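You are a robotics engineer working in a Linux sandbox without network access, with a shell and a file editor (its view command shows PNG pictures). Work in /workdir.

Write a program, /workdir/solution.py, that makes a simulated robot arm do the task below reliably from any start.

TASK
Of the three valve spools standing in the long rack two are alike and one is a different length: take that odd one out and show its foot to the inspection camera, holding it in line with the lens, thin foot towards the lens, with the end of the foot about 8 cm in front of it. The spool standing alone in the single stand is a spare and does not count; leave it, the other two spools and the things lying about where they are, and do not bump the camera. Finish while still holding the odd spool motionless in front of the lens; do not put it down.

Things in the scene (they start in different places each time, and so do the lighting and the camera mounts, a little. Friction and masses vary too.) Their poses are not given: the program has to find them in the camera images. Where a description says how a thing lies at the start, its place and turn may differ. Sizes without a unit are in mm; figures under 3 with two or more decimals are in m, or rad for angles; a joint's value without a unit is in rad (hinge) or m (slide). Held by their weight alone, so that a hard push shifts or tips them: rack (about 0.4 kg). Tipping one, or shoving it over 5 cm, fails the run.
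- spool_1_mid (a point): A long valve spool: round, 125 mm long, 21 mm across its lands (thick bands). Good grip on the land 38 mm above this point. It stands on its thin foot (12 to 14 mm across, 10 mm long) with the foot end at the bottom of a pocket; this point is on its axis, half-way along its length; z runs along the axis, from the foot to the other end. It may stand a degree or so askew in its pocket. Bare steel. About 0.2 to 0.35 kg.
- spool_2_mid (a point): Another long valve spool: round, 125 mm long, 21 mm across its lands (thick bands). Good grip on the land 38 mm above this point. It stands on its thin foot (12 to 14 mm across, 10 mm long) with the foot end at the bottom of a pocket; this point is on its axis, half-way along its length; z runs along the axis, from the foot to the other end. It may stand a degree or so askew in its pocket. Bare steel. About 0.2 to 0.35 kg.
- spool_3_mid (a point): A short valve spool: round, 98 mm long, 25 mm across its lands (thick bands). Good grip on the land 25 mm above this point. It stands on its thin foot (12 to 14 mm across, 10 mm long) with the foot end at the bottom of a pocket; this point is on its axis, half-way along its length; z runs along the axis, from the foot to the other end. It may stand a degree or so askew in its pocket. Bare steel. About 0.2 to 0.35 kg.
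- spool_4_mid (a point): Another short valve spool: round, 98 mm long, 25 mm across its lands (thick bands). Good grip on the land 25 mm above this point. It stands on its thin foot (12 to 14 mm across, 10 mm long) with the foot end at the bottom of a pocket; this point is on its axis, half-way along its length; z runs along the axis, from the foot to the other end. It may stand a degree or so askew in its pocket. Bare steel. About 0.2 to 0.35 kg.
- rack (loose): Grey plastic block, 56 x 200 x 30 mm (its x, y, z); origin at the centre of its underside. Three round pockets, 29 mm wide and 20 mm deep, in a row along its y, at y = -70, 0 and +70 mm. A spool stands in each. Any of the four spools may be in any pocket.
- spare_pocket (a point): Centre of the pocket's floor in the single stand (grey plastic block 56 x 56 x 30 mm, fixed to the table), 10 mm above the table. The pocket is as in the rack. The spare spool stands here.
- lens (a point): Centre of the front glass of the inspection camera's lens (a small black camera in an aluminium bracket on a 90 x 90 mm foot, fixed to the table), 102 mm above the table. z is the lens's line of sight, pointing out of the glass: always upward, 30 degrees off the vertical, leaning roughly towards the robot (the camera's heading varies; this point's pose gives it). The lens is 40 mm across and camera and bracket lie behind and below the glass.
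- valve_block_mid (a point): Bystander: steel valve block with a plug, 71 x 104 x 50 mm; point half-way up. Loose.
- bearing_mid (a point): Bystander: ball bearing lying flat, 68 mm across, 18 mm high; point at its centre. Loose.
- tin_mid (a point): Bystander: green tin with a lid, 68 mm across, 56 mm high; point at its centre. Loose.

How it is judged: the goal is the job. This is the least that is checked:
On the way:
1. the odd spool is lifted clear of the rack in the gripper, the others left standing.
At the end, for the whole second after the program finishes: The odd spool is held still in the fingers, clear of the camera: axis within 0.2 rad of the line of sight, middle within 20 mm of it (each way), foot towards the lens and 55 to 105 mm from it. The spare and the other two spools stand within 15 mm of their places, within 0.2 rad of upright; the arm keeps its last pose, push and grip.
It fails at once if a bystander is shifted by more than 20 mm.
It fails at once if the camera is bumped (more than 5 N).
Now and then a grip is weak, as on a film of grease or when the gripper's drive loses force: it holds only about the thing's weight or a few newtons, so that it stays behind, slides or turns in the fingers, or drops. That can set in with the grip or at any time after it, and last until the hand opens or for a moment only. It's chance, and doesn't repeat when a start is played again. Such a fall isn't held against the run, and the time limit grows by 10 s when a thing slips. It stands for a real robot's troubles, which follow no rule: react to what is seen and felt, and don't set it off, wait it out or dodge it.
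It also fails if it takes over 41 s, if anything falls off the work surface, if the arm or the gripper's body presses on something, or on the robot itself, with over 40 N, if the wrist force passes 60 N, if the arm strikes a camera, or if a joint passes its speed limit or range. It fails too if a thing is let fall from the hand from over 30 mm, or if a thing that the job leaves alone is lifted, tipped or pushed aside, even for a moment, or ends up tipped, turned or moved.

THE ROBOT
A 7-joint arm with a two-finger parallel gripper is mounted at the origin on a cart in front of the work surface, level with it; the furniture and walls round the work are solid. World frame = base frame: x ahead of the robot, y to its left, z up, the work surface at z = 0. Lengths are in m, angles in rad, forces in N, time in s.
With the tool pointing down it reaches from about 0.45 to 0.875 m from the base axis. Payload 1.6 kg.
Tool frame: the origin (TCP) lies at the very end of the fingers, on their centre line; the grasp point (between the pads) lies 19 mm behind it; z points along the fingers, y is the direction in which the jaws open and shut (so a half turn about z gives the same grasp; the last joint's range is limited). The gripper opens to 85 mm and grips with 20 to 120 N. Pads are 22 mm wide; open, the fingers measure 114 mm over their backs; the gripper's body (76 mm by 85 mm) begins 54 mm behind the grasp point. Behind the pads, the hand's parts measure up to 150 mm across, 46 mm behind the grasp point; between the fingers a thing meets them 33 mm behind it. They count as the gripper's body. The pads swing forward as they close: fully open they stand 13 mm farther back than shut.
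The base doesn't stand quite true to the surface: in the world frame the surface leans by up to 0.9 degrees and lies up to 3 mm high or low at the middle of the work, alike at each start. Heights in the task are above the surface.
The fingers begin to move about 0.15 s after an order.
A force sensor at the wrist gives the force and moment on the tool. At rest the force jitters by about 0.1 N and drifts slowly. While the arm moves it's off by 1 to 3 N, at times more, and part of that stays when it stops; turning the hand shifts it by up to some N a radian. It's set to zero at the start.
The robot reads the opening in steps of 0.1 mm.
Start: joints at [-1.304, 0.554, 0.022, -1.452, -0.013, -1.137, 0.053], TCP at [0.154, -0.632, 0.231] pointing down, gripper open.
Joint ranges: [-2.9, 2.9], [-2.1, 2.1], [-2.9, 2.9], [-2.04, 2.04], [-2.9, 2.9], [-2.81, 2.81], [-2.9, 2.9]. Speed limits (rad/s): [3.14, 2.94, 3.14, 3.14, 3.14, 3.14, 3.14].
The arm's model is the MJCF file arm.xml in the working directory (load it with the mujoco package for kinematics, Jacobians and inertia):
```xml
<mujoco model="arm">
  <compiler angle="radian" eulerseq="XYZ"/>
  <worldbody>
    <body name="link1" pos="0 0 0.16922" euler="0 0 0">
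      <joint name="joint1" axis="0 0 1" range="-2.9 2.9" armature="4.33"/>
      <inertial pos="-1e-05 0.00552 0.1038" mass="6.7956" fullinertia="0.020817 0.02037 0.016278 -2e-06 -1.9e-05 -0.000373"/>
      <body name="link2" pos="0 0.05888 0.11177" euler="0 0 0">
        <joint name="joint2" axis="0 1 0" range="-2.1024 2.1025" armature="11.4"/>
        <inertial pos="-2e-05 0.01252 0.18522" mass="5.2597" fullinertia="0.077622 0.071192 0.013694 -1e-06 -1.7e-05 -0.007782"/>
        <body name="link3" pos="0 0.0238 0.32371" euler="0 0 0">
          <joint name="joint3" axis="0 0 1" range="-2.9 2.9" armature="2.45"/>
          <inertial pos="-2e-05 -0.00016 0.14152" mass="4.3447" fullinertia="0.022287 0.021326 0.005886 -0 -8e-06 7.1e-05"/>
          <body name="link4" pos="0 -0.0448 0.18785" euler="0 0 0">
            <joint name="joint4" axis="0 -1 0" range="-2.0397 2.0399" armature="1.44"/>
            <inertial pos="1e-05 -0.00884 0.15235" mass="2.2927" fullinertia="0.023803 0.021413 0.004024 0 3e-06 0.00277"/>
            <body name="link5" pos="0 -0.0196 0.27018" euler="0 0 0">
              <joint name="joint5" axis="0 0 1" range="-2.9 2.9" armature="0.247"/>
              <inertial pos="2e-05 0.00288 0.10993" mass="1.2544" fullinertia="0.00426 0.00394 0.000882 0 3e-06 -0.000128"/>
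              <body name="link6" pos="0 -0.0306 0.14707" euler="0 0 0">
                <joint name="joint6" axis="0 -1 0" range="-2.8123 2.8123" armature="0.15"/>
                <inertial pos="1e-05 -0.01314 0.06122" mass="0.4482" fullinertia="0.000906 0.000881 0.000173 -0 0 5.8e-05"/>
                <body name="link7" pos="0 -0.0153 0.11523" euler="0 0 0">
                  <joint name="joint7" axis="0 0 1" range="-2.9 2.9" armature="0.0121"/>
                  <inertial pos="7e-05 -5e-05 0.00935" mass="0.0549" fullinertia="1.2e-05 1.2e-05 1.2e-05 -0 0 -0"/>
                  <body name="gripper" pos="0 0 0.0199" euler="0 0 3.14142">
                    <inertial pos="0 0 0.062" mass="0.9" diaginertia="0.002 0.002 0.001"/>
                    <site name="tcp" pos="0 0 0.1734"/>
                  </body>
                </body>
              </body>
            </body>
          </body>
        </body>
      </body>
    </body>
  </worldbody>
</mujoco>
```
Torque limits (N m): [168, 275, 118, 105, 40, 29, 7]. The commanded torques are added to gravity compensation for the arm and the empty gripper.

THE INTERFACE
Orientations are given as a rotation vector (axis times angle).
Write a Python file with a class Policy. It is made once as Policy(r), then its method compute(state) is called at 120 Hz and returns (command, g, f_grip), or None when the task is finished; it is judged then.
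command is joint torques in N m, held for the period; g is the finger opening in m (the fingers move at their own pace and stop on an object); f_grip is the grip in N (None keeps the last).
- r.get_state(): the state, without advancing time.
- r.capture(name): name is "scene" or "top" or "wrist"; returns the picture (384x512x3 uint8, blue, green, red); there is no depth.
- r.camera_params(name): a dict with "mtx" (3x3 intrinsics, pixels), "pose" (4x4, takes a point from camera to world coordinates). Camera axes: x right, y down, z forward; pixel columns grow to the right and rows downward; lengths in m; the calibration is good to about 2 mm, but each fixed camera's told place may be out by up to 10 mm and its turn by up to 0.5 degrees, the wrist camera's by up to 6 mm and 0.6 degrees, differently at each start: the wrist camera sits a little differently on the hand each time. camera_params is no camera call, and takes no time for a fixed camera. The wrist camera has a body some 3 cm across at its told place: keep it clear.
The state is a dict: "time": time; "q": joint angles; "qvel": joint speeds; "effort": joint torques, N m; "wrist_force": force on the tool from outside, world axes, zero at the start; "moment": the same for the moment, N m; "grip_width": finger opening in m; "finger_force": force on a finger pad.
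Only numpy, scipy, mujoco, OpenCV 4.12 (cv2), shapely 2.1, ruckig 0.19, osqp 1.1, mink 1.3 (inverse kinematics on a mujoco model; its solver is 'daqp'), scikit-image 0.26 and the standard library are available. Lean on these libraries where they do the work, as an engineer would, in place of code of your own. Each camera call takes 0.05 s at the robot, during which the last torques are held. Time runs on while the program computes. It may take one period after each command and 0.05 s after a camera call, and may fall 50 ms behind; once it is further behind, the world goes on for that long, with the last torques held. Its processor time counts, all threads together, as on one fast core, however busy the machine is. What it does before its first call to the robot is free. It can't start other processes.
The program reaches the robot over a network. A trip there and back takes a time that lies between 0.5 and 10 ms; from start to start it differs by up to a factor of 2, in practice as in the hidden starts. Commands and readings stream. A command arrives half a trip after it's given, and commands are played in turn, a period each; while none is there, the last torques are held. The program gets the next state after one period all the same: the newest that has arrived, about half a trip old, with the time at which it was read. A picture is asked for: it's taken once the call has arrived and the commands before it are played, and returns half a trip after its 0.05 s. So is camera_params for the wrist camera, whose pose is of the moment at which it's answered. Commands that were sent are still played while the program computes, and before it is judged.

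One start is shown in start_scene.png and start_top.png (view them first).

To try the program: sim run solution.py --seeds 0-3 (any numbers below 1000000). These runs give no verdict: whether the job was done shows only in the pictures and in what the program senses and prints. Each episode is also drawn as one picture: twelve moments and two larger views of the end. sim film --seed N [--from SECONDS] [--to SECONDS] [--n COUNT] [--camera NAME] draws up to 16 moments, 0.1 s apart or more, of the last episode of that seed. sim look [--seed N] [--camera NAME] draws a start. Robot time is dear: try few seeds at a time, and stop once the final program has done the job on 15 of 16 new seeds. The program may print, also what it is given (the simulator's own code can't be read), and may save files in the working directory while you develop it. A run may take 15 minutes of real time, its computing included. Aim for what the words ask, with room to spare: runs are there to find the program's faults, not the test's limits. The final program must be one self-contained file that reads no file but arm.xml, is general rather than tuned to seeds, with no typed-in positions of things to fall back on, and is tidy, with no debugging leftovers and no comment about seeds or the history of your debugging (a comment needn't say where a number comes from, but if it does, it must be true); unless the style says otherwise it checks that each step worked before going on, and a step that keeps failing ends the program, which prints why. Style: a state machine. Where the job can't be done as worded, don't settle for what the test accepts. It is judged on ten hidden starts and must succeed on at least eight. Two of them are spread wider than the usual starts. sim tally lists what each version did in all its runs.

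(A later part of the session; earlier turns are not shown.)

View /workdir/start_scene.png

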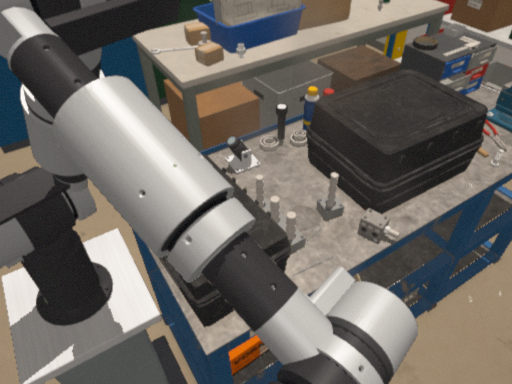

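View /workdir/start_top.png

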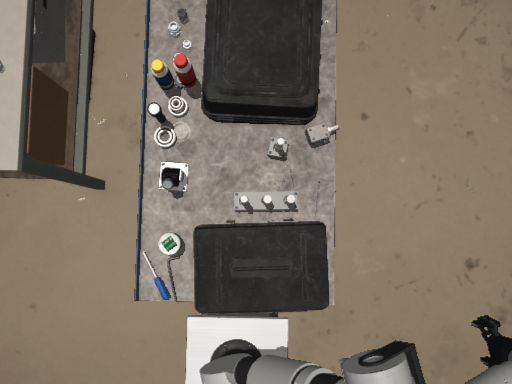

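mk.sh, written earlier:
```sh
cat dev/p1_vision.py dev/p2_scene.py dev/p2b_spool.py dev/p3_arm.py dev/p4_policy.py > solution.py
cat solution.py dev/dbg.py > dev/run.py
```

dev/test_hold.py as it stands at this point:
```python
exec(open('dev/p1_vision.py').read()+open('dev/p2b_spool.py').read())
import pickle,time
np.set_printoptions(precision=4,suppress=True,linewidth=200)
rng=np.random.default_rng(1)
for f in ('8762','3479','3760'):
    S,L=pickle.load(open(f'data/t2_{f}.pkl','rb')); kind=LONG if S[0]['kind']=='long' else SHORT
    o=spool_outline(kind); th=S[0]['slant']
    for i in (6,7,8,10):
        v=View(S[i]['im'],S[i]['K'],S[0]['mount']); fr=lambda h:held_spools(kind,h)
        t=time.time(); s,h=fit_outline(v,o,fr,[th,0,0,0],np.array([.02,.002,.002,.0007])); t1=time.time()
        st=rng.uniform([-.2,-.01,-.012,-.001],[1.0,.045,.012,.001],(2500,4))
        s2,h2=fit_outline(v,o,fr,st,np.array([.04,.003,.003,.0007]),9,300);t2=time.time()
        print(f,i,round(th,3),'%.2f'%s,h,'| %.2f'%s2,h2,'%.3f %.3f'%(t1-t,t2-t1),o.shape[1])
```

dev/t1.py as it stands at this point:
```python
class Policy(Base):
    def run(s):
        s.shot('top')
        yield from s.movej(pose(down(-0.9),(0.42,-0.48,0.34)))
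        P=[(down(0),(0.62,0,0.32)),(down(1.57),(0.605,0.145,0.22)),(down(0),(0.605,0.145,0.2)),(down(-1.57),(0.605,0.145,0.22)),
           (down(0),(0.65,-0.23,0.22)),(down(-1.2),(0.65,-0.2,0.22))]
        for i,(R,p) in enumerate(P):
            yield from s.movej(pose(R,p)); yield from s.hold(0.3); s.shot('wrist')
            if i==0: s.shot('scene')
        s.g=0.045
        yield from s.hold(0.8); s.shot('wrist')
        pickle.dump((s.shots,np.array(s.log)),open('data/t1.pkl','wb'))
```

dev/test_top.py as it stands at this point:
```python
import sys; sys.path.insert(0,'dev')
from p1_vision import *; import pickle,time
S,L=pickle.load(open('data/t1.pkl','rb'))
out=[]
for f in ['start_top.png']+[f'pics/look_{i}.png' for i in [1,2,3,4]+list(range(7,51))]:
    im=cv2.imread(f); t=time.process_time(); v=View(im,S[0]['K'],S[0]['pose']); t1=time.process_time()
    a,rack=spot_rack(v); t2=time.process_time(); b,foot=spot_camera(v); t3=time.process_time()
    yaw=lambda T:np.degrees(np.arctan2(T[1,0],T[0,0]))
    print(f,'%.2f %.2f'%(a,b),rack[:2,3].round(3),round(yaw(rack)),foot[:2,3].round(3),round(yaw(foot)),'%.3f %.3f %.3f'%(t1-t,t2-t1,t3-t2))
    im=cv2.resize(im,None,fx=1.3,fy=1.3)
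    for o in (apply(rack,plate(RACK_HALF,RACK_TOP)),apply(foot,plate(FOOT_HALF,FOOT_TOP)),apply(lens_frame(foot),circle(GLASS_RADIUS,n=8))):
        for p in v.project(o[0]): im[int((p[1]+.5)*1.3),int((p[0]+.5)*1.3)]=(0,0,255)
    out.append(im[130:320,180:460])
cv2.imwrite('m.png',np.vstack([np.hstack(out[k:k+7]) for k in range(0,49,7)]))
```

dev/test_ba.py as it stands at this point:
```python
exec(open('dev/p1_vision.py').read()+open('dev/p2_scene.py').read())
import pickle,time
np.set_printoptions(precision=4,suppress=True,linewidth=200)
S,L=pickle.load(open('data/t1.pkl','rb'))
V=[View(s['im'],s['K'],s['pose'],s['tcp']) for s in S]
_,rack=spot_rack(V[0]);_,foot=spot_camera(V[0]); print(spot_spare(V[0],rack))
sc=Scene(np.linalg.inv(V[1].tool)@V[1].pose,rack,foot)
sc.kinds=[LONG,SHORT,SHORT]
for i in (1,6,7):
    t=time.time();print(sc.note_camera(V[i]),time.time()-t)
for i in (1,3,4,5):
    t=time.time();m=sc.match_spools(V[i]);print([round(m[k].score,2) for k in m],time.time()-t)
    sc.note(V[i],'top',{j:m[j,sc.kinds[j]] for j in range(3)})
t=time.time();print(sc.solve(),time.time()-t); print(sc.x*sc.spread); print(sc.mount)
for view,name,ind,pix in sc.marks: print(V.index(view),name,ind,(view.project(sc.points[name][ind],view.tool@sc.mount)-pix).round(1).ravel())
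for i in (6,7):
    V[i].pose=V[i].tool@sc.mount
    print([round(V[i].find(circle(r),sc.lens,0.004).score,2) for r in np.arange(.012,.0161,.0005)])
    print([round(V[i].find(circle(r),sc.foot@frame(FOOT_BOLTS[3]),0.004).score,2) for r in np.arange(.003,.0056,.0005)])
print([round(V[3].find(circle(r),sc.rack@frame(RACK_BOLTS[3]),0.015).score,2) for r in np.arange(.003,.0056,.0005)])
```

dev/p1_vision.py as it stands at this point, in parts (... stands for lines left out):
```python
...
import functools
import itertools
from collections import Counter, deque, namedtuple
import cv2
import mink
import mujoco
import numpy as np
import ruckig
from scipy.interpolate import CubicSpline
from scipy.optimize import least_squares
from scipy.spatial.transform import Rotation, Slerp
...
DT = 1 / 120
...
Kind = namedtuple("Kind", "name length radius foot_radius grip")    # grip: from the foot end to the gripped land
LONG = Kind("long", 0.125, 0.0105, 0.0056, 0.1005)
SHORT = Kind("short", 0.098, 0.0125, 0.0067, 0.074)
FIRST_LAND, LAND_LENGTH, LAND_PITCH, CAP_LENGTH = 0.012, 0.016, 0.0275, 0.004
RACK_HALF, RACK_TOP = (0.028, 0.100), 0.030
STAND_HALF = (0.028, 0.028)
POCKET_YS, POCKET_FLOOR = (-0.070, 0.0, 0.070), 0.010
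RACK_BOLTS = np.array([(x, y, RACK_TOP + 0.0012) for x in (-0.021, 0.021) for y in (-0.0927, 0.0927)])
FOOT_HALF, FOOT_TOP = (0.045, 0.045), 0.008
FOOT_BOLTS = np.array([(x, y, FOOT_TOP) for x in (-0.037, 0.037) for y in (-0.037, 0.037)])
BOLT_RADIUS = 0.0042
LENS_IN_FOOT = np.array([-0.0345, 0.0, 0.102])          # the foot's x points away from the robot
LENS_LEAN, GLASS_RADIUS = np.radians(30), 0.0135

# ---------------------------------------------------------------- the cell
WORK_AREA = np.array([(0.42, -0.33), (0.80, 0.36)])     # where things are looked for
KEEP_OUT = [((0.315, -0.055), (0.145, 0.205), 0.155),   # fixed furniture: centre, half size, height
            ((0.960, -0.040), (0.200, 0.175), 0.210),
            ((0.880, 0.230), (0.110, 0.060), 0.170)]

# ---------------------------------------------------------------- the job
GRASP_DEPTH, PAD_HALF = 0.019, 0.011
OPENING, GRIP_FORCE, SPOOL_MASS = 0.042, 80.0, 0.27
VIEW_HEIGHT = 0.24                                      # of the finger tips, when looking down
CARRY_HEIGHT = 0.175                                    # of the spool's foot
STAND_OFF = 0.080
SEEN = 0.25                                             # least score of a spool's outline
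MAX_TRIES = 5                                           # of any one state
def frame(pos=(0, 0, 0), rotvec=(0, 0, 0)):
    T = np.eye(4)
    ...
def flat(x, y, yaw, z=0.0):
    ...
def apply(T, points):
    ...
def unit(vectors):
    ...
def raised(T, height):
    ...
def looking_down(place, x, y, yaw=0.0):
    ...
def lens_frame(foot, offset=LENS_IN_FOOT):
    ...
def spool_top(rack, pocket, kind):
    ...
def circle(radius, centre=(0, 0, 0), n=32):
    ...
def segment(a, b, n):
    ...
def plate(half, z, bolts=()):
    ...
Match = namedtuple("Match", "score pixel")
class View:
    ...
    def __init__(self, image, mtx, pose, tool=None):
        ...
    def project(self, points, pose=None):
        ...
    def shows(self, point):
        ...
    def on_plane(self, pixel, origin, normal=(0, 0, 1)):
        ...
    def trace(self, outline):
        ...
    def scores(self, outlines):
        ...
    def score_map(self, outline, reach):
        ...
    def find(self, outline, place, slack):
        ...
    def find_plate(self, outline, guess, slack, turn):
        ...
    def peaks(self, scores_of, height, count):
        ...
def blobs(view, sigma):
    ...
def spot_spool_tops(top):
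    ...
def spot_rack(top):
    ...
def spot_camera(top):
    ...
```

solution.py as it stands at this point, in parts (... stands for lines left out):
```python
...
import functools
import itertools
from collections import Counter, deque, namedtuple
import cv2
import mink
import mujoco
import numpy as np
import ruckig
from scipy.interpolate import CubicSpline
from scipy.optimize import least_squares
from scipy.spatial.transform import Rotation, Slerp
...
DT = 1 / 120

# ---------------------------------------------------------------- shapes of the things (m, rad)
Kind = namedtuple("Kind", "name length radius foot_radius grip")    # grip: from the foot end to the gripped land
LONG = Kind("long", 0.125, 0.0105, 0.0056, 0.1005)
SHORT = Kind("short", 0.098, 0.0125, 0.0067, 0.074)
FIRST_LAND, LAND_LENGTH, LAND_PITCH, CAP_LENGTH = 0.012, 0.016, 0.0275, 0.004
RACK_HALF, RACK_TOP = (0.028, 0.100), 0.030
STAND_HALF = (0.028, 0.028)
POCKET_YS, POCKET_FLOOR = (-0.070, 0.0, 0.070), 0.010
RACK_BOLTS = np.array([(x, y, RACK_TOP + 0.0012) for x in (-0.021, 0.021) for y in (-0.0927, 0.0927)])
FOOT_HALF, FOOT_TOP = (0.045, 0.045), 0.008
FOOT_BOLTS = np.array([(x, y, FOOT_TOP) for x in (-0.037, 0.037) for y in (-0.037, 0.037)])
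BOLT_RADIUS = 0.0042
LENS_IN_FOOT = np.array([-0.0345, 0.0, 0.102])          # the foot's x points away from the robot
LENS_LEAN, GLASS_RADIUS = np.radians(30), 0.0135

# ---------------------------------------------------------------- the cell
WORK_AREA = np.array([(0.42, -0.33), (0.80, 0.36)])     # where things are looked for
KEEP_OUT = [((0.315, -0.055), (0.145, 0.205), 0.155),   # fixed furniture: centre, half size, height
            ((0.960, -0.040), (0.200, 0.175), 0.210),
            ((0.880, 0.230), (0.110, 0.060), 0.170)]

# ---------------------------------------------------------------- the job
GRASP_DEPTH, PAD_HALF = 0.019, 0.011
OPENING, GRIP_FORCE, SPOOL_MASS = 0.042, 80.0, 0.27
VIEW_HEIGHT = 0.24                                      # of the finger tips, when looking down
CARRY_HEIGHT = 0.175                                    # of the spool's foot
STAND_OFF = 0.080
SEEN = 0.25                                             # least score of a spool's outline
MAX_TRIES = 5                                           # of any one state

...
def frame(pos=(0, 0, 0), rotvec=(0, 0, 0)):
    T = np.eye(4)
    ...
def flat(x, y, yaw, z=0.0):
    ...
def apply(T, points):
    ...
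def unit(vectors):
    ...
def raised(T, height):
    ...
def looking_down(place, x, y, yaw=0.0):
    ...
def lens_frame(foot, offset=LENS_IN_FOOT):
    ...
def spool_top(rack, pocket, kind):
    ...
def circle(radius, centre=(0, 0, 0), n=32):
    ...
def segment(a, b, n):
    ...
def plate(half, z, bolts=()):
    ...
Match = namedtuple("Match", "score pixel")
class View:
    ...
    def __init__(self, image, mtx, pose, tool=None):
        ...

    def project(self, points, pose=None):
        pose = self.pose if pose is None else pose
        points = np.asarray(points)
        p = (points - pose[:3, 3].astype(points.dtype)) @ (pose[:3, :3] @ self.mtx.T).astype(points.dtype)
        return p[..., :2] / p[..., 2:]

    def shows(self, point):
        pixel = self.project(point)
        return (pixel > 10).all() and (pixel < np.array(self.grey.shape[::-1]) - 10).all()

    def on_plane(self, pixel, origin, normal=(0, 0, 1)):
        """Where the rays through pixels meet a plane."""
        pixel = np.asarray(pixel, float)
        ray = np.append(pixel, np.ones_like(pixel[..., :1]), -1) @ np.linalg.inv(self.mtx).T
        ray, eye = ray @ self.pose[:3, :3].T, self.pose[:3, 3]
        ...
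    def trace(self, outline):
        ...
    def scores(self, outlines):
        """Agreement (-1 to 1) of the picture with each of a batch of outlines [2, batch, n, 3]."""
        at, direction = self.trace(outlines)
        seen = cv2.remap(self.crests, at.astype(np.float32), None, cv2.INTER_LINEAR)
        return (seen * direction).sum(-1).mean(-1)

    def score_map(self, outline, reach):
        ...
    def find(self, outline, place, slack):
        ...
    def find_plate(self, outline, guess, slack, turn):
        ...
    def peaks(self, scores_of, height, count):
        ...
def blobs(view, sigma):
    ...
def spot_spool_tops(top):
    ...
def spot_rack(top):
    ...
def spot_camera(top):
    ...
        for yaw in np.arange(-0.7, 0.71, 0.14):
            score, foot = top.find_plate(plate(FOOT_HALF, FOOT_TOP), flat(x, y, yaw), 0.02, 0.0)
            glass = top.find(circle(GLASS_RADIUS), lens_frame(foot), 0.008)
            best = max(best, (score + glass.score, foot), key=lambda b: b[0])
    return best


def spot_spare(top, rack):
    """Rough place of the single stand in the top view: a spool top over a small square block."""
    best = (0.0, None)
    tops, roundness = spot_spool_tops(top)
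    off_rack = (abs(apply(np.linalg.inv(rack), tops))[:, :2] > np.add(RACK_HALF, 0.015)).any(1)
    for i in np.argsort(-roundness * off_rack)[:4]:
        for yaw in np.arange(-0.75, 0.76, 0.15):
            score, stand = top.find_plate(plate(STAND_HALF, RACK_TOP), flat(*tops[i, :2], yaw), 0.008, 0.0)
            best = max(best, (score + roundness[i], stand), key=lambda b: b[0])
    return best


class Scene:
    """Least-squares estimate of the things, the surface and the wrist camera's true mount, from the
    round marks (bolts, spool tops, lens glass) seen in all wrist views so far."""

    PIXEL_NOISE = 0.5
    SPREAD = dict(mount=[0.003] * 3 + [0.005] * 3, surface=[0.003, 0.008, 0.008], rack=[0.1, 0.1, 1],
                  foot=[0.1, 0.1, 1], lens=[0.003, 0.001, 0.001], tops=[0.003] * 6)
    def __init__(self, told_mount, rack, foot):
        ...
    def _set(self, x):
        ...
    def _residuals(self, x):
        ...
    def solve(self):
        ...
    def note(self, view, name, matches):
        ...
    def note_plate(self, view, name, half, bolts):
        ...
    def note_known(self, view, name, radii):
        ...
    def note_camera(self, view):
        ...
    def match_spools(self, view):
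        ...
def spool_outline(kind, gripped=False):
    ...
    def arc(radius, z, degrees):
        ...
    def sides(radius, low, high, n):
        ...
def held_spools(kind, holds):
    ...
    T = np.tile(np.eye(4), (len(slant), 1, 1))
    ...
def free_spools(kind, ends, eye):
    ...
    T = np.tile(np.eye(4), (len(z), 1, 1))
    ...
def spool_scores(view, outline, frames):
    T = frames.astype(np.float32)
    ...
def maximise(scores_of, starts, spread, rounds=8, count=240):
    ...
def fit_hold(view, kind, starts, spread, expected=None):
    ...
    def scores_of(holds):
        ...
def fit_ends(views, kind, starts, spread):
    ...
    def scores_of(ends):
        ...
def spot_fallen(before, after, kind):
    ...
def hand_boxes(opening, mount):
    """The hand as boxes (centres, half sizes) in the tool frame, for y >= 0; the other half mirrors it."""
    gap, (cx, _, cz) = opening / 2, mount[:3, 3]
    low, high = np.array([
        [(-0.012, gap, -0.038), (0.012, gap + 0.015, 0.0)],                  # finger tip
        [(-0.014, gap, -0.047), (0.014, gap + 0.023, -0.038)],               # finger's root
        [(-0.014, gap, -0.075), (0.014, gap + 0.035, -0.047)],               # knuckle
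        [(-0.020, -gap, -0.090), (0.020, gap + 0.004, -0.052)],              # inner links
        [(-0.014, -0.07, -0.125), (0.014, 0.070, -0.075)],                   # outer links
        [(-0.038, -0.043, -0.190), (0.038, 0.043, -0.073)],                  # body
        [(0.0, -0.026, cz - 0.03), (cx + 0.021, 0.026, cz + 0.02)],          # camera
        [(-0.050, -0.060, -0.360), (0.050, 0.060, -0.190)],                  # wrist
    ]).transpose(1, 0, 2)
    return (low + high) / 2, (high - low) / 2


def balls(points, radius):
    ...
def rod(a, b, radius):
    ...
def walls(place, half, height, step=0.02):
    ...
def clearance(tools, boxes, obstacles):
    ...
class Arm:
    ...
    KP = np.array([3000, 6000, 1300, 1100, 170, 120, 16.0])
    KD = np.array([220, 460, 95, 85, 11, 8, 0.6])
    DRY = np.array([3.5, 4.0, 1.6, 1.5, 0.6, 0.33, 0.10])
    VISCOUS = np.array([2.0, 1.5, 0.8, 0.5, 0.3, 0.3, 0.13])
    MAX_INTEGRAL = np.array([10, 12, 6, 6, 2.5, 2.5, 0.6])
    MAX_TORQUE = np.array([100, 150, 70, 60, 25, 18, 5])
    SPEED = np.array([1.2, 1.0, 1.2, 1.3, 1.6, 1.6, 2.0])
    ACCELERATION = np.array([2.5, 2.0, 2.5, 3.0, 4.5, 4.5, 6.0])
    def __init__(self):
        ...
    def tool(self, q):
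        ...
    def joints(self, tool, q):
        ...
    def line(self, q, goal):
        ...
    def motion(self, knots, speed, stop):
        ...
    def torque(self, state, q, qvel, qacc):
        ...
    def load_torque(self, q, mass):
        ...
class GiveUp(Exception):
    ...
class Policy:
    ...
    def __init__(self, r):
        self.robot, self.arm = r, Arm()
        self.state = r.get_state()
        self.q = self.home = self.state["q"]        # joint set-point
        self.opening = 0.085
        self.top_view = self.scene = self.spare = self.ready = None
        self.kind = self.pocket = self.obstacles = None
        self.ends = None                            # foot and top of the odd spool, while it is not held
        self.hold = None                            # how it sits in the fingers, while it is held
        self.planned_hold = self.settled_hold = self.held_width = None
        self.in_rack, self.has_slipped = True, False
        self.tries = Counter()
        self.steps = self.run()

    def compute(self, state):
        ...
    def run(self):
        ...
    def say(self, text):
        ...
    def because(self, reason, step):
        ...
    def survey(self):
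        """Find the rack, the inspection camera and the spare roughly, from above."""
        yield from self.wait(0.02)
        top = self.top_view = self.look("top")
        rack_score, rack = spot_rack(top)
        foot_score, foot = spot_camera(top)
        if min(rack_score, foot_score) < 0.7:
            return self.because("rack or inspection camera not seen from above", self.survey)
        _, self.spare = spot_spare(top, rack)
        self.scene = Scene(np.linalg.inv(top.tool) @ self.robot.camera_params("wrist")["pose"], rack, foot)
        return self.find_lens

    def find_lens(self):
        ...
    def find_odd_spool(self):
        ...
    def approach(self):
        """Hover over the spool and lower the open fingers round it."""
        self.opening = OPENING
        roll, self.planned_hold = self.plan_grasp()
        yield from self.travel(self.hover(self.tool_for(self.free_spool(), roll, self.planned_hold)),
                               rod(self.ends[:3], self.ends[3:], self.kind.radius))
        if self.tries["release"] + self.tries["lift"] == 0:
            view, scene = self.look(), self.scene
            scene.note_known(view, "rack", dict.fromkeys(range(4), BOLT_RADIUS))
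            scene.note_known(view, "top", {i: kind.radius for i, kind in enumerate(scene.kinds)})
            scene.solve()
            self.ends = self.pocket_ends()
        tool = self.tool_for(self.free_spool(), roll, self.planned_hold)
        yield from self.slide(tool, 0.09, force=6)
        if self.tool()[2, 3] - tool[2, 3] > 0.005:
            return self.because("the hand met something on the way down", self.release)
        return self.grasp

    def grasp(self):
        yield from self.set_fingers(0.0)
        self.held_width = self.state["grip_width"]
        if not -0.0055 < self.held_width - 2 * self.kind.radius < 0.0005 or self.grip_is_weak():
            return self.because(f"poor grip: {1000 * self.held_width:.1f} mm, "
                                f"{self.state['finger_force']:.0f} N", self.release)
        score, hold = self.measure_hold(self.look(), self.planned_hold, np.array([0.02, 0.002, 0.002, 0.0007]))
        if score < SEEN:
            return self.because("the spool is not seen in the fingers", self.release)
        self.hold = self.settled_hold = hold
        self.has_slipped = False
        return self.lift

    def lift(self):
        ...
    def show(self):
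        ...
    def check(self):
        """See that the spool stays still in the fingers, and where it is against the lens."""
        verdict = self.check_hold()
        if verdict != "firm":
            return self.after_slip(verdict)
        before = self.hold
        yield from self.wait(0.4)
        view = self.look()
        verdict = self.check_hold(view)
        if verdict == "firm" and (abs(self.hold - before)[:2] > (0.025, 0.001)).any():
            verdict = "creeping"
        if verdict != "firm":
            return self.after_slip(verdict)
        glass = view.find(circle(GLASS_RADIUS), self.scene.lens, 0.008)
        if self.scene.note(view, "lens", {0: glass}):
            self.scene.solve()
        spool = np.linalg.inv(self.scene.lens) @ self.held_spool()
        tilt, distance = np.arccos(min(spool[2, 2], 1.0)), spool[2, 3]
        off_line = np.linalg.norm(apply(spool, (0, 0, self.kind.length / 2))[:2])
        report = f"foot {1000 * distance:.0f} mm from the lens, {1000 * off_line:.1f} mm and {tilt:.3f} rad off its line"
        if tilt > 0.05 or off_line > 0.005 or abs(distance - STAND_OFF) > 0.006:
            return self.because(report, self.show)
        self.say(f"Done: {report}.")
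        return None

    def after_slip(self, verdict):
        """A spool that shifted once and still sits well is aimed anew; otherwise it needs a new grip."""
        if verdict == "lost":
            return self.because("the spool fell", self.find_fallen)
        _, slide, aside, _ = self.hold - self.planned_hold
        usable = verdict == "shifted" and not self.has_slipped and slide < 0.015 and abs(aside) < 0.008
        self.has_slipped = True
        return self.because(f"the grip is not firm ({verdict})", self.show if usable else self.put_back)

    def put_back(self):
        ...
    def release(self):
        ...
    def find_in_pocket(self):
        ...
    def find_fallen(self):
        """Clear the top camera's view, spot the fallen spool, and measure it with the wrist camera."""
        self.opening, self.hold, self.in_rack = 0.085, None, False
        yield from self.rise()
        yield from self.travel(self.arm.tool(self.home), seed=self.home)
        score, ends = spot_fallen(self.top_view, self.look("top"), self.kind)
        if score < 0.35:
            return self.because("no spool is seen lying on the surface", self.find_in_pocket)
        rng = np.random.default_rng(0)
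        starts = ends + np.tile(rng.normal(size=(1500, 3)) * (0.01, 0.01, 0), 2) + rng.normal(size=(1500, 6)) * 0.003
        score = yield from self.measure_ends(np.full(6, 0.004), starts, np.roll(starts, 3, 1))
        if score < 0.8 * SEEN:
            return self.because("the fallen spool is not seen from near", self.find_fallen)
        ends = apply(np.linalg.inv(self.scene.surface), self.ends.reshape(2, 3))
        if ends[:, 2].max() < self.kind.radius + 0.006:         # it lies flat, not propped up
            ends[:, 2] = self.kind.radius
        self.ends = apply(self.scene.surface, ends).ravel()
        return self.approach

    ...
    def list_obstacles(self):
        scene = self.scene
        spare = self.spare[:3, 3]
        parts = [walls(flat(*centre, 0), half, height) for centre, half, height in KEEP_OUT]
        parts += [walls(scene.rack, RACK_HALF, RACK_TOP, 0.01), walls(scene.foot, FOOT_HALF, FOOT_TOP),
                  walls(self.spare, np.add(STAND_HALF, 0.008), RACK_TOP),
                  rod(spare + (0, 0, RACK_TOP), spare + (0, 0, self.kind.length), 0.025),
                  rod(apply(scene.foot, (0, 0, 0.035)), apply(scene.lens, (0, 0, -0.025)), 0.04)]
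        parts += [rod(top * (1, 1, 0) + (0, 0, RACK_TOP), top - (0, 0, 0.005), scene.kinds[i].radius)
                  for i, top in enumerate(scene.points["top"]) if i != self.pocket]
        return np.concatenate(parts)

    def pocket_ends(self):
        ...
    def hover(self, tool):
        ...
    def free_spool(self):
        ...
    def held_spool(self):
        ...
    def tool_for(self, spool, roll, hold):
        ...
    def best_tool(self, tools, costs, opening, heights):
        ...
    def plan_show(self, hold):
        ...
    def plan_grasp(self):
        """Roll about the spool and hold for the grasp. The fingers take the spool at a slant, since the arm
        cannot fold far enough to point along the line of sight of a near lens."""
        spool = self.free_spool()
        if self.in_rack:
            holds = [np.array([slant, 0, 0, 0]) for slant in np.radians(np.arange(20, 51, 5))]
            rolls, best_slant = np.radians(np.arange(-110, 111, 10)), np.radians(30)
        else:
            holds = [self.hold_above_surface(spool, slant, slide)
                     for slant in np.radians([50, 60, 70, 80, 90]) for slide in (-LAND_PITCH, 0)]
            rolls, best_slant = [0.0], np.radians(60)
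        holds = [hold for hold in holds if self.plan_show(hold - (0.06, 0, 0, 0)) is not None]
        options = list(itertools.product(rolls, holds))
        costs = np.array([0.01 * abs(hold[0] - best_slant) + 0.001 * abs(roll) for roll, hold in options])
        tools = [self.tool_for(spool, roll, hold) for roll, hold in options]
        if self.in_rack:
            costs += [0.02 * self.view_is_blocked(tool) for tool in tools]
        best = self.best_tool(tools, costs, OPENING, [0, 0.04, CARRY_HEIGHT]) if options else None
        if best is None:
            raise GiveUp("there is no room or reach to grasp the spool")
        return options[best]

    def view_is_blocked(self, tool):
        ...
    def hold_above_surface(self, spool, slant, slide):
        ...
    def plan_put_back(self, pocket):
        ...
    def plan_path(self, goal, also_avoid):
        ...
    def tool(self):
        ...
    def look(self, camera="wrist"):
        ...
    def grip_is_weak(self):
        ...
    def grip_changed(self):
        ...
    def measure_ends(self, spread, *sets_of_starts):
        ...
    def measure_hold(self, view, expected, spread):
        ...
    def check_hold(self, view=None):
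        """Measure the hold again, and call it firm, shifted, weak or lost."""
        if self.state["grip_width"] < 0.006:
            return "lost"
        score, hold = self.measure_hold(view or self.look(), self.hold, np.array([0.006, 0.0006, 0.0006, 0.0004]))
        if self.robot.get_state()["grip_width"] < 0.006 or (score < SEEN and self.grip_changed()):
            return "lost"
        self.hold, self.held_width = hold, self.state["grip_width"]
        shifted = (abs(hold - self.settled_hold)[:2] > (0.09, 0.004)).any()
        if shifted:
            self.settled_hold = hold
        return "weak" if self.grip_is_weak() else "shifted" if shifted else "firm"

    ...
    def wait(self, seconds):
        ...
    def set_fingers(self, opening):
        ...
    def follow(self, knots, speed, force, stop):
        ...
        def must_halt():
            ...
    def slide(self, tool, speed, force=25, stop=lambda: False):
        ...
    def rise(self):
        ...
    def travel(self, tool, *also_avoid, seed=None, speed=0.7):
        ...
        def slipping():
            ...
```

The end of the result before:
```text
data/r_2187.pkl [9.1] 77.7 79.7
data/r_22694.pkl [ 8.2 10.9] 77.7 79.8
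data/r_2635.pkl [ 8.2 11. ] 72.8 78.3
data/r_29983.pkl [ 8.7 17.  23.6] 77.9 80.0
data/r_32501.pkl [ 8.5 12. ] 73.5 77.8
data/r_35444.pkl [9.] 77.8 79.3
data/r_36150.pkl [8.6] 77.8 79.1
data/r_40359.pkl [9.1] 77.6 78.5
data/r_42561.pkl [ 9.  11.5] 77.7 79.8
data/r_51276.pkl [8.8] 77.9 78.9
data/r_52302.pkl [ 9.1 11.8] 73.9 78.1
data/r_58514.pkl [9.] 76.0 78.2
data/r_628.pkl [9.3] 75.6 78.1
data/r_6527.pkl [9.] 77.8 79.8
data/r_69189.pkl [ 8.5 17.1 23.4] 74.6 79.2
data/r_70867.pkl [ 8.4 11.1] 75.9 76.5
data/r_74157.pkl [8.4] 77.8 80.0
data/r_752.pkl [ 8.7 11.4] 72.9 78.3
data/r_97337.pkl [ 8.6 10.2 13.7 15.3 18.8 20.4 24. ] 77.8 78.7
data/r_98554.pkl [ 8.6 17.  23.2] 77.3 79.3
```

```bash
cd /workdir; python - <<'E'
s=open('dev/p1_vision.py').read()
s=s.replace('''    def shows(self, point):
        pixel = self.project(point)
        return (pixel > 10).all() and (pixel < np.array(self.grey.shape[::-1]) - 10).all()
''','''    def shows(self, point):
        pixel, depth = self.project(point), np.dot(point - self.pose[:3, 3], self.pose[:3, 2])
        return depth > 0 and (pixel > 10).all() and (pixel < np.array(self.grey.shape[::-1]) - 10).all()
''')
s=s.replace('''        return (seen * direction).sum(-1).mean(-1)
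''','''        in_picture = (seen[..., 0] != 0).mean(-1)
        return (seen * direction).sum(-1).mean(-1) / np.clip(in_picture + 0.1, 0.7, 1)
''')
open('dev/p1_vision.py','w').write(s)
s=open('dev/p4_policy.py').read()
def rep(a,b):
    global s
    assert a in s,a
    s=s.replace(a,b)
rep('''        glass = view.find(circle(GLASS_RADIUS), self.scene.lens, 0.008)
        if self.scene.note(view, "lens", {0: glass}):
            self.scene.solve()
''','''        if view.shows(self.scene.lens[:3, 3]):
            self.scene.note(view, "lens", {0: view.find(circle(GLASS_RADIUS), self.scene.lens, 0.008)})
            self.scene.solve()
''')
rep('''        _, slide, aside, _ = self.hold - self.planned_hold
        usable = verdict == "shifted" and not self.has_slipped and slide < 0.015 and abs(aside) < 0.008
''','''        sits_well = (abs(self.hold - self.planned_hold)[:3] < (0.25, 0.015, 0.008)).all()
        usable = verdict in ("shifted", "creeping") and sits_well and not self.has_slipped
''')
rep('''(score < SEEN and self.grip_changed()):
            return "lost"
''','''(score < SEEN and self.grip_changed()):
            return "lost"
        if score < 0.8 * SEEN:
            return "unseen"
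''')
rep('firm, shifted, weak or lost','firm, shifted, weak, unseen or lost')
rep('''        if score < SEEN:
            return self.because("the spool is not seen in the fingers"''','''        if score < 0.8 * SEEN:
            self.poor_grasps.append(self.tool())
            return self.because("the spool is not seen in the fingers"''')
rep('''            return self.because("the hand met something''','''            self.poor_grasps.append(tool)
            return self.because("the hand met something''')
rep('''        self.tries = Counter()
''','''        self.poor_grasps = []                       # tool frames that did not work
        self.tries = Counter()
''')
rep('''        if self.in_rack:
            costs += [''','''        for poor in self.poor_grasps:
            costs += [0.02 * (abs(tool - poor)[:3, :3].max() < 0.25) for tool in tools]
        if self.in_rack:
            costs += [''')
rep('''                     for slant in np.radians([50, 60, 70, 80, 90]) for slide in (-LAND_PITCH, 0)]''','''                     for slant in np.radians([45, 60, 70, 80, 90])
                     for slide in np.arange(0, 0.04 - self.kind.grip, -LAND_PITCH)]''')
rep('''        scene = self.scene
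        spare = self.spare[:3, 3]
''','''        scene = self.scene
        top_view_error = (scene.rack - scene.rough_rack + scene.foot - scene.rough_foot)[:3, 3] / 2
        stand = frame(top_view_error) @ self.spare
''')
rep('''                  walls(self.spare, np.add(STAND_HALF, 0.008), RACK_TOP),
                  rod(spare + (0, 0, RACK_TOP), spare + (0, 0, self.kind.length), 0.025),''','''                  walls(stand, np.add(STAND_HALF, 0.003), RACK_TOP, 0.01),
                  rod(*apply(stand, [(0, 0, RACK_TOP), (0, 0, self.kind.length)]), 0.018),''')
open('dev/p4_policy.py','w').write(s)
E
sh dev/mk.sh
cat > dev/test_plan.py <<'E'
exec(open('solution.py').read())
import pickle,time,os,sys
np.set_printoptions(precision=3,suppress=True,linewidth=200)
S,L=pickle.load(open('data/t1.pkl','rb'))
if not os.path.exists('data/layouts.pkl'):
    out=[]
    for f in [f'pics/look_{i}.png' for i in [1,2,3,4]+list(range(7,51))]:
        v=View(cv2.imread(f),S[0]['K'],S[0]['pose']); r=spot_rack(v)[1]; sp=spot_spare(v,r); out.append((r,spot_camera(v)[1],sp[1])); print(round(sp[0],2),sp[1][:2,3],end=' ')
    pickle.dump(out,open('data/layouts.pkl','wb'))
class R:
    def get_state(s): return dict(q=S[0]['q'],grip_width=0.042,time=0)
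mount=np.linalg.inv(S[1]['tcp'])@S[1]['pose']
rng=np.random.default_rng(0); wide=float(sys.argv[1]); bad=0;n=0; rooms=[]
for li,(rack,foot,spare) in enumerate(pickle.load(open('data/layouts.pkl','rb'))):
    rack=rack@flat(*rng.uniform(-1,1,3)*wide*(0.02,0.02,0.15)); foot=foot@flat(*rng.uniform(-1,1,3)*wide*(0.03,0.02,0.2))
    for odd,oth in ((LONG,SHORT),(SHORT,LONG)):
        for j in range(3):
            p=Policy(R()); sc=p.scene=Scene(mount,rack,foot); sc.kinds=[odd if i==j else oth for i in range(3)]; sc._set(sc.x)
            p.spare=spare;p.kind=odd;p.pocket=j; n+=1; stage='view'
            def mv(T,*av,seed=None):
                g=p.arm.joints(T,p.q if seed is None else seed)
                if g is None and p.ready is not None: g=p.arm.joints(T,p.ready)
                if g is None: raise GiveUp('reach')
                k=p.plan_path(g,av); p.q=g
            def ln(T):
                k=p.arm.line(p.q,T)
                if k is None: raise GiveUp('line')
                p.q=k[-1]
            try:
                mv(looking_down(foot,-0.04,0)); p.ready=p.q; stage='rackview'
                mv(looking_down(rack,0.03,0)); mv(looking_down(rack,0.075,-0.03,np.pi/2))
                p.obstacles=p.list_obstacles(); p.ends=p.pocket_ends(); stage='plan'
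                roll,h=p.plan_grasp(); t=p.tool_for(p.free_spool(),roll,h); room=clearance(t[None],hand_boxes(OPENING,mount),p.obstacles)[0]; rooms.append(room)
                if room<0.004: print('tight',li,odd.name,j,rack[:2,3],sc.lens[:2,3],np.degrees([roll,h[0]]),round(room,4))
                stage='hover'; mv(p.hover(t),rod(p.ends[:3],p.ends[3:],odd.radius)); ln(t); p.hold=h-(0.035,0,0,0); stage='lift'
                ln(raised(t,0.165)); stage='show'; T=p.plan_show(p.hold)
                if T is None: raise GiveUp('noshow')
                mv(T,seed=p.ready)
            except GiveUp as e: bad+=1; print('FAIL',li,odd.name,j,stage,e,rack[:2,3],sc.lens[:2,3])
print(bad,n,np.percentile(rooms,[5,20,50]))
E
python dev/test_plan.py 0 > /tmp/a.txt; cat /tmp/a.txt; python dev/test_plan.py 1 | grep -v tight
```

```text
1.31 [0.74  0.005] 1.32 [ 0.692 -0.027] 1.42 [0.682 0.043] 1.32 [0.73  0.015] 1.3 [0.775 0.299] 1.34 [0.795 0.284] 1.27 [0.705 0.014] 1.32 [0.7   0.065] 1.26 [0.775 0.278] 1.25 [0.557 0.158] 1.41 [0.8   0.309] 1.42 [ 0.684 -0.065] 1.47 [ 0.737 -0.008] 1.36 [ 0.731 -0.027] 1.27 [ 0.647 -0.11 ] 1.31 [0.801 0.279] 1.34 [ 0.656 -0.022] 1.38 [ 0.72  -0.005] 1.35 [0.675 0.012] 1.39 [0.722 0.046] 1.19 [0.704 0.03 ] 1.31 [ 0.641 -0.001] 1.41 [0.648 0.028] 1.25 [0.685 0.034] 1.37 [ 0.756 -0.006] 1.34 [ 0.695 -0.033] 1.35 [0.795 0.288] 1.31 [ 0.604 -0.089] 1.44 [0.718 0.031] 1.29 [0.787 0.279] 1.22 [ 0.729 -0.047] 1.35 [0.727 0.05 ] 1.38 [ 0.67  -0.029] 1.45 [0.775 0.274] 1.4 [0.701 0.013] 1.37 [0.742 0.003] 1.27 [ 0.516 -0.215] 1.41 [0.686 0.138] 1.45 [ 0.671 -0.125] 1.29 [0.64  0.099] 1.38 [ 0.711 -0.051] 1.29 [ 0.504 -0.121] 1.22 [0.775 0.266] 1.35 [ 0.722 -0.008] 1.33 [ 0.58  -0.087] 1.32 [0.498 0.238] 1.38 [ 0.719 -0.031] 1.34 [0.706 0.026] tight 0 short 1 [0.599 0.136] [ 0.642 -0.234] [-10.  30.] 0.0033
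tight 1 short 1 [ 0.541 -0.049] [0.644 0.085] [ 0. 30.] 0.0037
tight 2 short 1 [0.526 0.179] [ 0.539 -0.141] [-10.  30.] 0.0033
tight 3 short 1 [ 0.56  -0.103] [0.506 0.204] [-10.  30.] 0.0036
tight 4 short 1 [ 0.602 -0.15 ] [0.557 0.107] [ 0. 30.] 0.0035
tight 5 short 1 [ 0.545 -0.146] [0.569 0.181] [10. 30.] 0.0034
tight 7 short 1 [ 0.56  -0.042] [0.553 0.193] [-20.  30.] 0.0033
tight 8 short 1 [0.627 0.201] [ 0.611 -0.187] [-10.  25.] 0.0021
tight 9 short 1 [ 0.547 -0.113] [0.564 0.157] [10. 30.] 0.0034
tight 12 short 1 [ 0.586 -0.137] [0.549 0.178] [-10.  30.] 0.0037
tight 13 short 1 [ 0.644 -0.166] [0.609 0.095] [-70.  20.] 0.0015
tight 14 short 1 [0.529 0.118] [ 0.634 -0.104] [20. 30.] 0.0033
tight 15 short 1 [0.6   0.183] [ 0.571 -0.176] [10. 30.] 0.0033
tight 16 short 1 [ 0.544 -0.174] [0.619 0.215] [ 0. 30.] 0.0034
FAIL 17 short 1 plan there is no room or reach to grasp the spool [ 0.626 -0.172] [0.539 0.054]
tight 18 short 1 [ 0.523 -0.097] [0.492 0.201] [ 0. 30.] 0.0034
tight 19 short 1 [ 0.576 -0.116] [0.514 0.086] [-10.  30.] 0.0036
tight 20 short 1 [0.589 0.186] [ 0.554 -0.024] [10. 30.] 0.0033
tight 21 short 1 [0.496 0.134] [ 0.511 -0.128] [ 0. 30.] 0.0034
tight 22 short 1 [0.553 0.165] [ 0.509 -0.172] [-10.  30.] 0.0035
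tight 23 short 1 [0.619 0.131] [ 0.541 -0.08 ] [-20.  25.] 0.0035
tight 24 short 1 [0.638 0.16 ] [ 0.591 -0.209] [-90.  20.] 0.0014
tight 25 short 1 [0.588 0.116] [ 0.513 -0.087] [-20.  30.] 0.0036
tight 26 short 1 [0.59  0.073] [ 0.514 -0.212] [-20.  30.] 0.0033
tight 27 short 1 [0.564 0.208] [ 0.593 -0.09 ] [-10.  30.] 0.0034
tight 28 short 1 [0.558 0.157] [ 0.528 -0.184] [10. 30.] 0.0033
FAIL 30 short 1 plan there is no room or reach to grasp the spool [ 0.624 -0.021] [0.511 0.173]
tight 31 short 1 [ 0.592 -0.112] [0.618 0.251] [-10.  30.] 0.0034
tight 32 short 1 [0.573 0.146] [ 0.509 -0.195] [ 0. 30.] 0.0032
tight 33 short 1 [ 0.568 -0.083] [0.496 0.134] [10. 30.] 0.0033
tight 34 short 1 [ 0.588 -0.128] [0.616 0.147] [ 0. 30.] 0.0036
tight 35 short 1 [0.583 0.129] [ 0.529 -0.182] [10. 30.] 0.0034
tight 36 short 1 [0.621 0.102] [ 0.521 -0.22 ] [-10.  20.] 0.0015
tight 37 short 1 [ 0.634 -0.072] [0.516 0.159] [30. 20.] 0.0021
tight 38 short 1 [0.539 0.025] [ 0.516 -0.176] [ 0. 30.] 0.0033
tight 40 short 1 [0.607 0.08 ] [ 0.529 -0.189] [-10.  25.] 0.0035
tight 41 short 1 [0.58  0.161] [ 0.491 -0.11 ] [20. 30.] 0.0034
tight 42 short 1 [0.568 0.051] [ 0.515 -0.19 ] [10. 30.] 0.0034
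tight 43 short 1 [ 0.661 -0.174] [0.654 0.129] [-80.  20.] 0.0015
tight 44 short 1 [0.534 0.114] [ 0.57  -0.083] [20. 30.] 0.0033
tight 47 short 1 [0.574 0.176] [ 0.622 -0.131] [-10.  30.] 0.0037
2 288 [0.003 0.02  0.021]
FAIL 17 short 1 plan there is no room or reach to grasp the spool [ 0.637 -0.154] [0.54  0.045]
FAIL 23 short 1 plan there is no room or reach to grasp the spool [0.635 0.12 ] [ 0.55  -0.062]
2 288 [0.003 0.02  0.021]
```

```bash
cd /workdir; python - <<'E'
s=open('dev/p2_scene.py').read()
a=s.index('def spot_spare'); b=s.index('class Scene')
s=s[:a]+'''def spot_spare(top, rack, foot):
    """Rough frame of the single stand in the top view: a spool top over a small square block."""
    best = (0.0, None)
    tops, roundness = spot_spool_tops(top)
    for place, half in ((rack, RACK_HALF), (foot, FOOT_HALF)):
        roundness *= (abs(apply(np.linalg.inv(place), tops))[:, :2] > np.add(half, 0.02)).any(1)
    outline = plate(STAND_HALF, RACK_TOP, STAND_BOLTS)
    for i in np.argsort(-roundness)[:8]:
        for yaw in np.arange(-0.78, 0.78, 0.13):
            score, stand = top.find_plate(outline, flat(*tops[i, :2], yaw), 0.005, 0.0)
            best = max(best, (score + 0.3 * roundness[i], stand), key=lambda b: b[0])
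    return best[1]


'''+s[b:]
open('dev/p2_scene.py','w').write(s)
s=open('dev/p1_vision.py').read()
s=s.replace('STAND_HALF = (0.028, 0.028)\n','').replace('FOOT_HALF, FOOT_TOP =','''STAND_HALF = (0.028, 0.028)
STAND_BOLTS = np.array([(x, y, RACK_TOP + 0.0012) for x in (-0.021, 0.021) for y in (-0.021, 0.021)])
FOOT_HALF, FOOT_TOP =''').replace('= 0.042, 80.0','= 0.038, 80.0')
open('dev/p1_vision.py','w').write(s)
s=open('dev/p3_arm.py').read()
s=s.replace('[(0.0, -0.026, cz - 0.03), (cx + 0.021, 0.026, cz + 0.02)],          #','[(0.0, -0.024, cz - 0.03), (cx + 0.019, 0.024, cz + 0.015)],         #')
open('dev/p3_arm.py','w').write(s)
s=open('dev/p4_policy.py').read()
s=s.replace('_, self.spare = spot_spare(top, rack)','self.spare = spot_spare(top, rack, foot)')
s=s.replace('''[np.array([slant, 0, 0, 0]) for slant in np.radians(np.arange(20, 51, 5))]''','''[np.array([slant, slide, 0, 0]) for slant in np.radians([16, 20, 24, 28, 32, 38, 45])
                     for slide in (0, 0.007)]''').replace('hold - (0.06, 0, 0, 0)','hold - (0.05, 0, 0, 0)')
s=s.replace('''        costs = np.array([0.01 * abs(hold[0] - best_slant) + 0.001 * abs(roll) for roll, hold in options])''','''        costs = np.array([0.01 * abs(slant - best_slant) + 0.001 * abs(roll) + max(slide, 0)
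                          for roll, (slant, slide, _, _) in options])''').replace('np.radians(30)\n','np.radians(32)\n')
open('dev/p4_policy.py','w').write(s)
E
sh dev/mk.sh; rm data/layouts.pkl
sed -i 's/sp=spot_spare(v,r); out.append((r,spot_camera(v)\[1\],sp\[1\])); print(round(sp\[0\],2),sp\[1\]\[:2,3\],end=. .)/c=spot_camera(v)[1]; out.append((r,c,spot_spare(v,r,c)))/' dev/test_plan.py
python dev/test_plan.py 0; python dev/test_plan.py 1 | grep -v tight
python - <<'E'
exec(open('solution.py').read())
import pickle
S,L=pickle.load(open('data/t1.pkl','rb')); out=[]
for i,(r,c,sp) in zip([1,2,3,4]+list(range(7,51)),pickle.load(open('data/layouts.pkl','rb'))):
    im=cv2.imread(f'pics/look_{i}.png'); v=View(im,S[0]['K'],S[0]['pose'])
    for p in v.project(apply(sp,plate(STAND_HALF,RACK_TOP)[0])): im[round(p[1]),round(p[0])]=(0,0,255)
    out.append(im[90:240,140:360])
cv2.imwrite('m.png',np.vstack([np.hstack(out[k:k+8]) for k in range(0,48,8)]))
E
```

View /workdir/m.png

```text
tight 8 short 1 [0.627 0.201] [ 0.611 -0.187] [-10.  24.] 0.0021
tight 13 short 1 [ 0.644 -0.166] [0.609 0.095] [-20.  16.] 0.0003
tight 17 short 1 [ 0.626 -0.172] [0.539 0.054] [10. 24.] 0.0025
tight 23 short 1 [0.619 0.131] [ 0.541 -0.08 ] [-20.  24.] 0.0039
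tight 24 short 1 [0.638 0.16 ] [ 0.591 -0.209] [-40.  16.] 0.0027
tight 36 short 1 [0.621 0.102] [ 0.521 -0.22 ] [-10.  24.] 0.0028
tight 37 short 1 [ 0.634 -0.072] [0.516 0.159] [30. 20.] 0.0021
0 288 [0.005 0.02  0.021]
0 288 [0.005 0.02  0.021]
```

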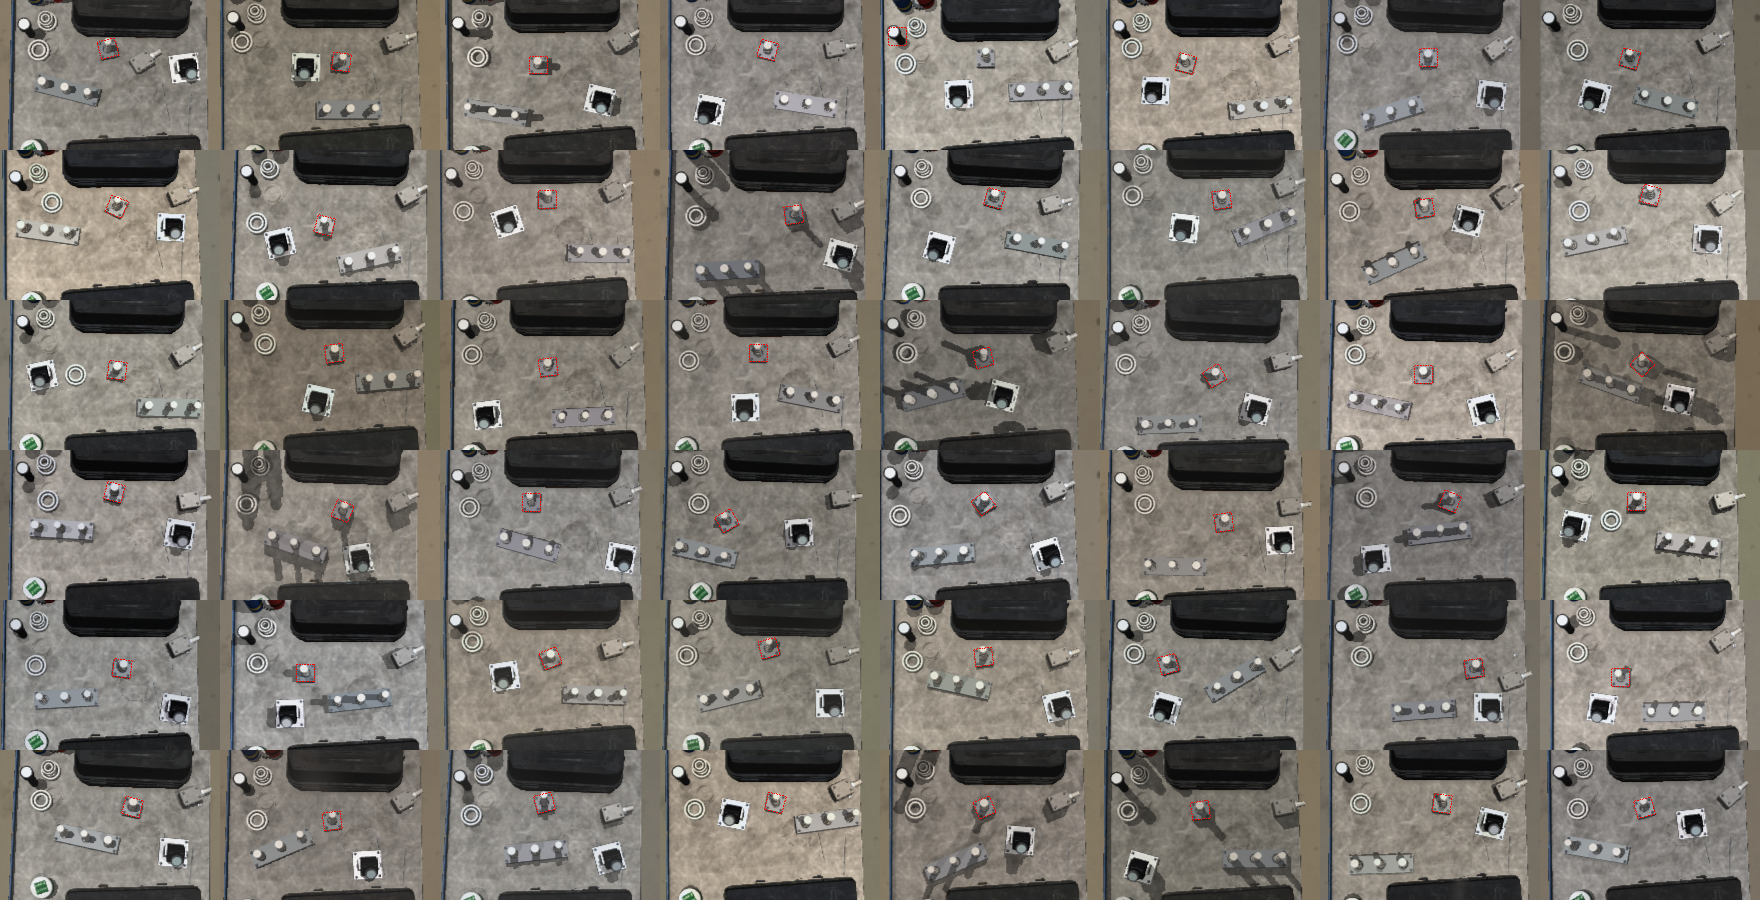

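```bash
cd /workdir; python - <<'E'
s=open('dev/p2_scene.py').read()
s=s.replace('''    for place, half in ((rack, RACK_HALF), (foot, FOOT_HALF)):
        roundness *= (abs(apply(np.linalg.inv(place), tops))[:, :2] > np.add(half, 0.02)).any(1)
''','''    taken = [(rack, np.add(RACK_HALF, 0.02)), (foot, np.add(FOOT_HALF, 0.02))]
    for place, half in taken + [(flat(*centre, 0), half) for centre, half, _ in KEEP_OUT]:
        roundness *= (abs(apply(np.linalg.inv(place), tops))[:, :2] > half).any(1)
''').replace('''        for yaw in np.arange(-0.78, 0.78, 0.13):''','''        for yaw in np.arange(-0.78, 0.78, 0.13):''')
open('dev/p2_scene.py','w').write(s)
s=open('dev/p1_vision.py').read()
s=s.replace('((0.880, 0.230), (0.110, 0.060), 0.170)','((0.875, 0.245), (0.110, 0.075), 0.170)')
open('dev/p1_vision.py','w').write(s)
E
sh dev/mk.sh; rm data/layouts.pkl; python dev/test_plan.py 0 | tail -3; python -c "
import pickle;print([tuple(s[:2,3].round(2).tolist()) for r,c,s in pickle.load(open('data/layouts.pkl','rb'))])"
cat dev/run.py dev/force_drop.py > dev/run_drop.py; sim run dev/run_drop.py --seeds 16 | grep -v drawn
cat > dev/force_slip.py <<'E'
_D=Policy
class Policy(_D):
    n=None
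    def compute(s,st):
        o=super().compute(st)
        if s.tries['check']==1 and s.n is None: s.n=0
        if s.n is not None and o:
            s.n+=1
            if s.n<=3: return o[0],0.085,20
        return o
E
cat dev/run.py dev/force_slip.py > dev/run_slip.py; sim run dev/run_slip.py --seeds 23 | grep -v drawn
```

```text
tight 36 short 1 [0.621 0.102] [ 0.521 -0.22 ] [-10.  24.] 0.0028
tight 37 short 1 [ 0.634 -0.072] [0.516 0.159] [30. 20.] 0.0021
0 288 [0.005 0.02  0.021]
[(0.73, 0.01), (0.69, -0.03), (0.68, 0.04), (0.73, 0.01), (0.54, -0.17), (0.69, 0.08), (0.71, 0.01), (0.7, 0.07), (0.71, -0.01), (0.65, 0.02), (0.73, 0.02), (0.68, -0.07), (0.74, -0.01), (0.73, -0.03), (0.7, 0.03), (0.75, 0.01), (0.67, -0.01), (0.72, -0.01), (0.68, 0.01), (0.72, 0.05), (0.71, 0.03), (0.65, -0.01), (0.65, 0.03), (0.68, 0.03), (0.75, -0.01), (0.69, -0.03), (0.72, 0.07), (0.66, 0.14), (0.72, 0.03), (0.66, -0.04), (0.73, -0.06), (0.73, 0.05), (0.67, -0.03), (0.66, 0.08), (0.7, 0.01), (0.74, 0.01), (0.71, 0.03), (0.69, 0.14), (0.67, -0.13), (0.64, 0.1), (0.71, -0.06), (0.66, 0.0), (0.72, 0.03), (0.72, -0.01), (0.71, 0.03), (0.7, 0.04), (0.72, -0.03), (0.71, 0.03)]
seed 16: ran (27.38 s, 1.99 s of it while the program computed)
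  peaks (forces smoothed over 0.04 s; joint_speed as a share of its limit): {'wrist_N': 8.86, 'joint_speed': 0.61}
  printed:
      5.5 s  the odd spool is the short one in pocket 3 (margin 0.65)
          plan roll 20 [0.5585 0.     0.     0.    ] room [0.0197] lens [0.5997 0.2123 0.103 ] [-0.0005 -0.0042 -0.0014  0.0025  0.0006  0.0002 -0.0002  0.0059 -0.    ]
          9.2 hold 0.37 [ 0.5411 -0.     -0.0006 -0.0004] w 0.0218 f 77
          9.9 hold 0.40 [ 0.5392  0.     -0.0008 -0.0004] w 0.0218 f 75
          11.1 hold 0.41 [ 0.5391  0.0001 -0.0008 -0.0003] w 0.0218 f 75
     12.1 s  the spool fell; next: find_fallen
          fallen 0.98 [0.5525 0.0191 0.0125 0.5525 0.1171 0.0125]
          ends 0.28 [0.5639 0.031  0.0067 0.5582 0.1292 0.0091]
          ends 0.34 [0.5578 0.1264 0.0089 0.5644 0.028  0.0092]
          plan roll 0 [ 1.0472 -0.0275 -0.0125  0.    ] room [0.0218] lens [0.5997 0.2123 0.1   ] [ 0.0002 -0.0045  0.0018  0.0043 -0.0021  0.0039 -0.003   0.0052  0.0007]
          21.6 hold 0.36 [ 1.0449 -0.0274 -0.0152 -0.0017] w 0.0207 f 78
          22.3 hold 0.31 [ 1.0455 -0.0275 -0.0155 -0.0017] w 0.0207 f 78
          23.5 hold 0.32 [ 1.0464 -0.0275 -0.0156 -0.0017] w 0.0207 f 78
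          25.4 hold 0.23 [ 1.0467 -0.0273 -0.0154 -0.0017] w 0.0207 f 78
          25.9 hold 0.27 [ 1.045  -0.0274 -0.0154 -0.    ] w 0.0207 f 78
     25.9 s  Done: foot 80 mm from the lens, 1.3 mm and 0.002 rad off its line.
          data/r_42561.pkl
1 run
seed 23: ran (13.57 s, 1.59 s of it while the program computed)
  peaks (forces smoothed over 0.04 s; joint_speed as a share of its limit): {'wrist_N': 4.43, 'joint_speed': 0.61}
  printed:
      4.8 s  the odd spool is the long one in pocket 2 (margin 2.14)
          plan roll 30 [0.5585 0.     0.     0.    ] room [0.0218] lens [ 0.5237 -0.1144  0.1024] [-0.0018 -0.0026  0.0001  0.0044 -0.0006  0.      0.0009  0.0031 -0.0003]
          8.1 hold 0.43 [ 0.5431  0.0009 -0.0005 -0.0003] w 0.0178 f 77
          8.7 hold 0.43 [ 0.5398  0.0009 -0.0004 -0.0003] w 0.0178 f 77
          10.0 hold 0.51 [ 0.5386  0.001  -0.0004 -0.0003] w 0.0178 f 77
          11.5 hold 0.44 [ 0.5365  0.001  -0.0005 -0.0003] w 0.0178 f 77
          12.1 hold 0.45 [ 0.5325  0.0011 -0.0007 -0.0004] w 0.0178 f 77
     12.1 s  Done: foot 80 mm from the lens, 0.9 mm and 0.006 rad off its line.
          data/r_39821.pkl
1 run
```

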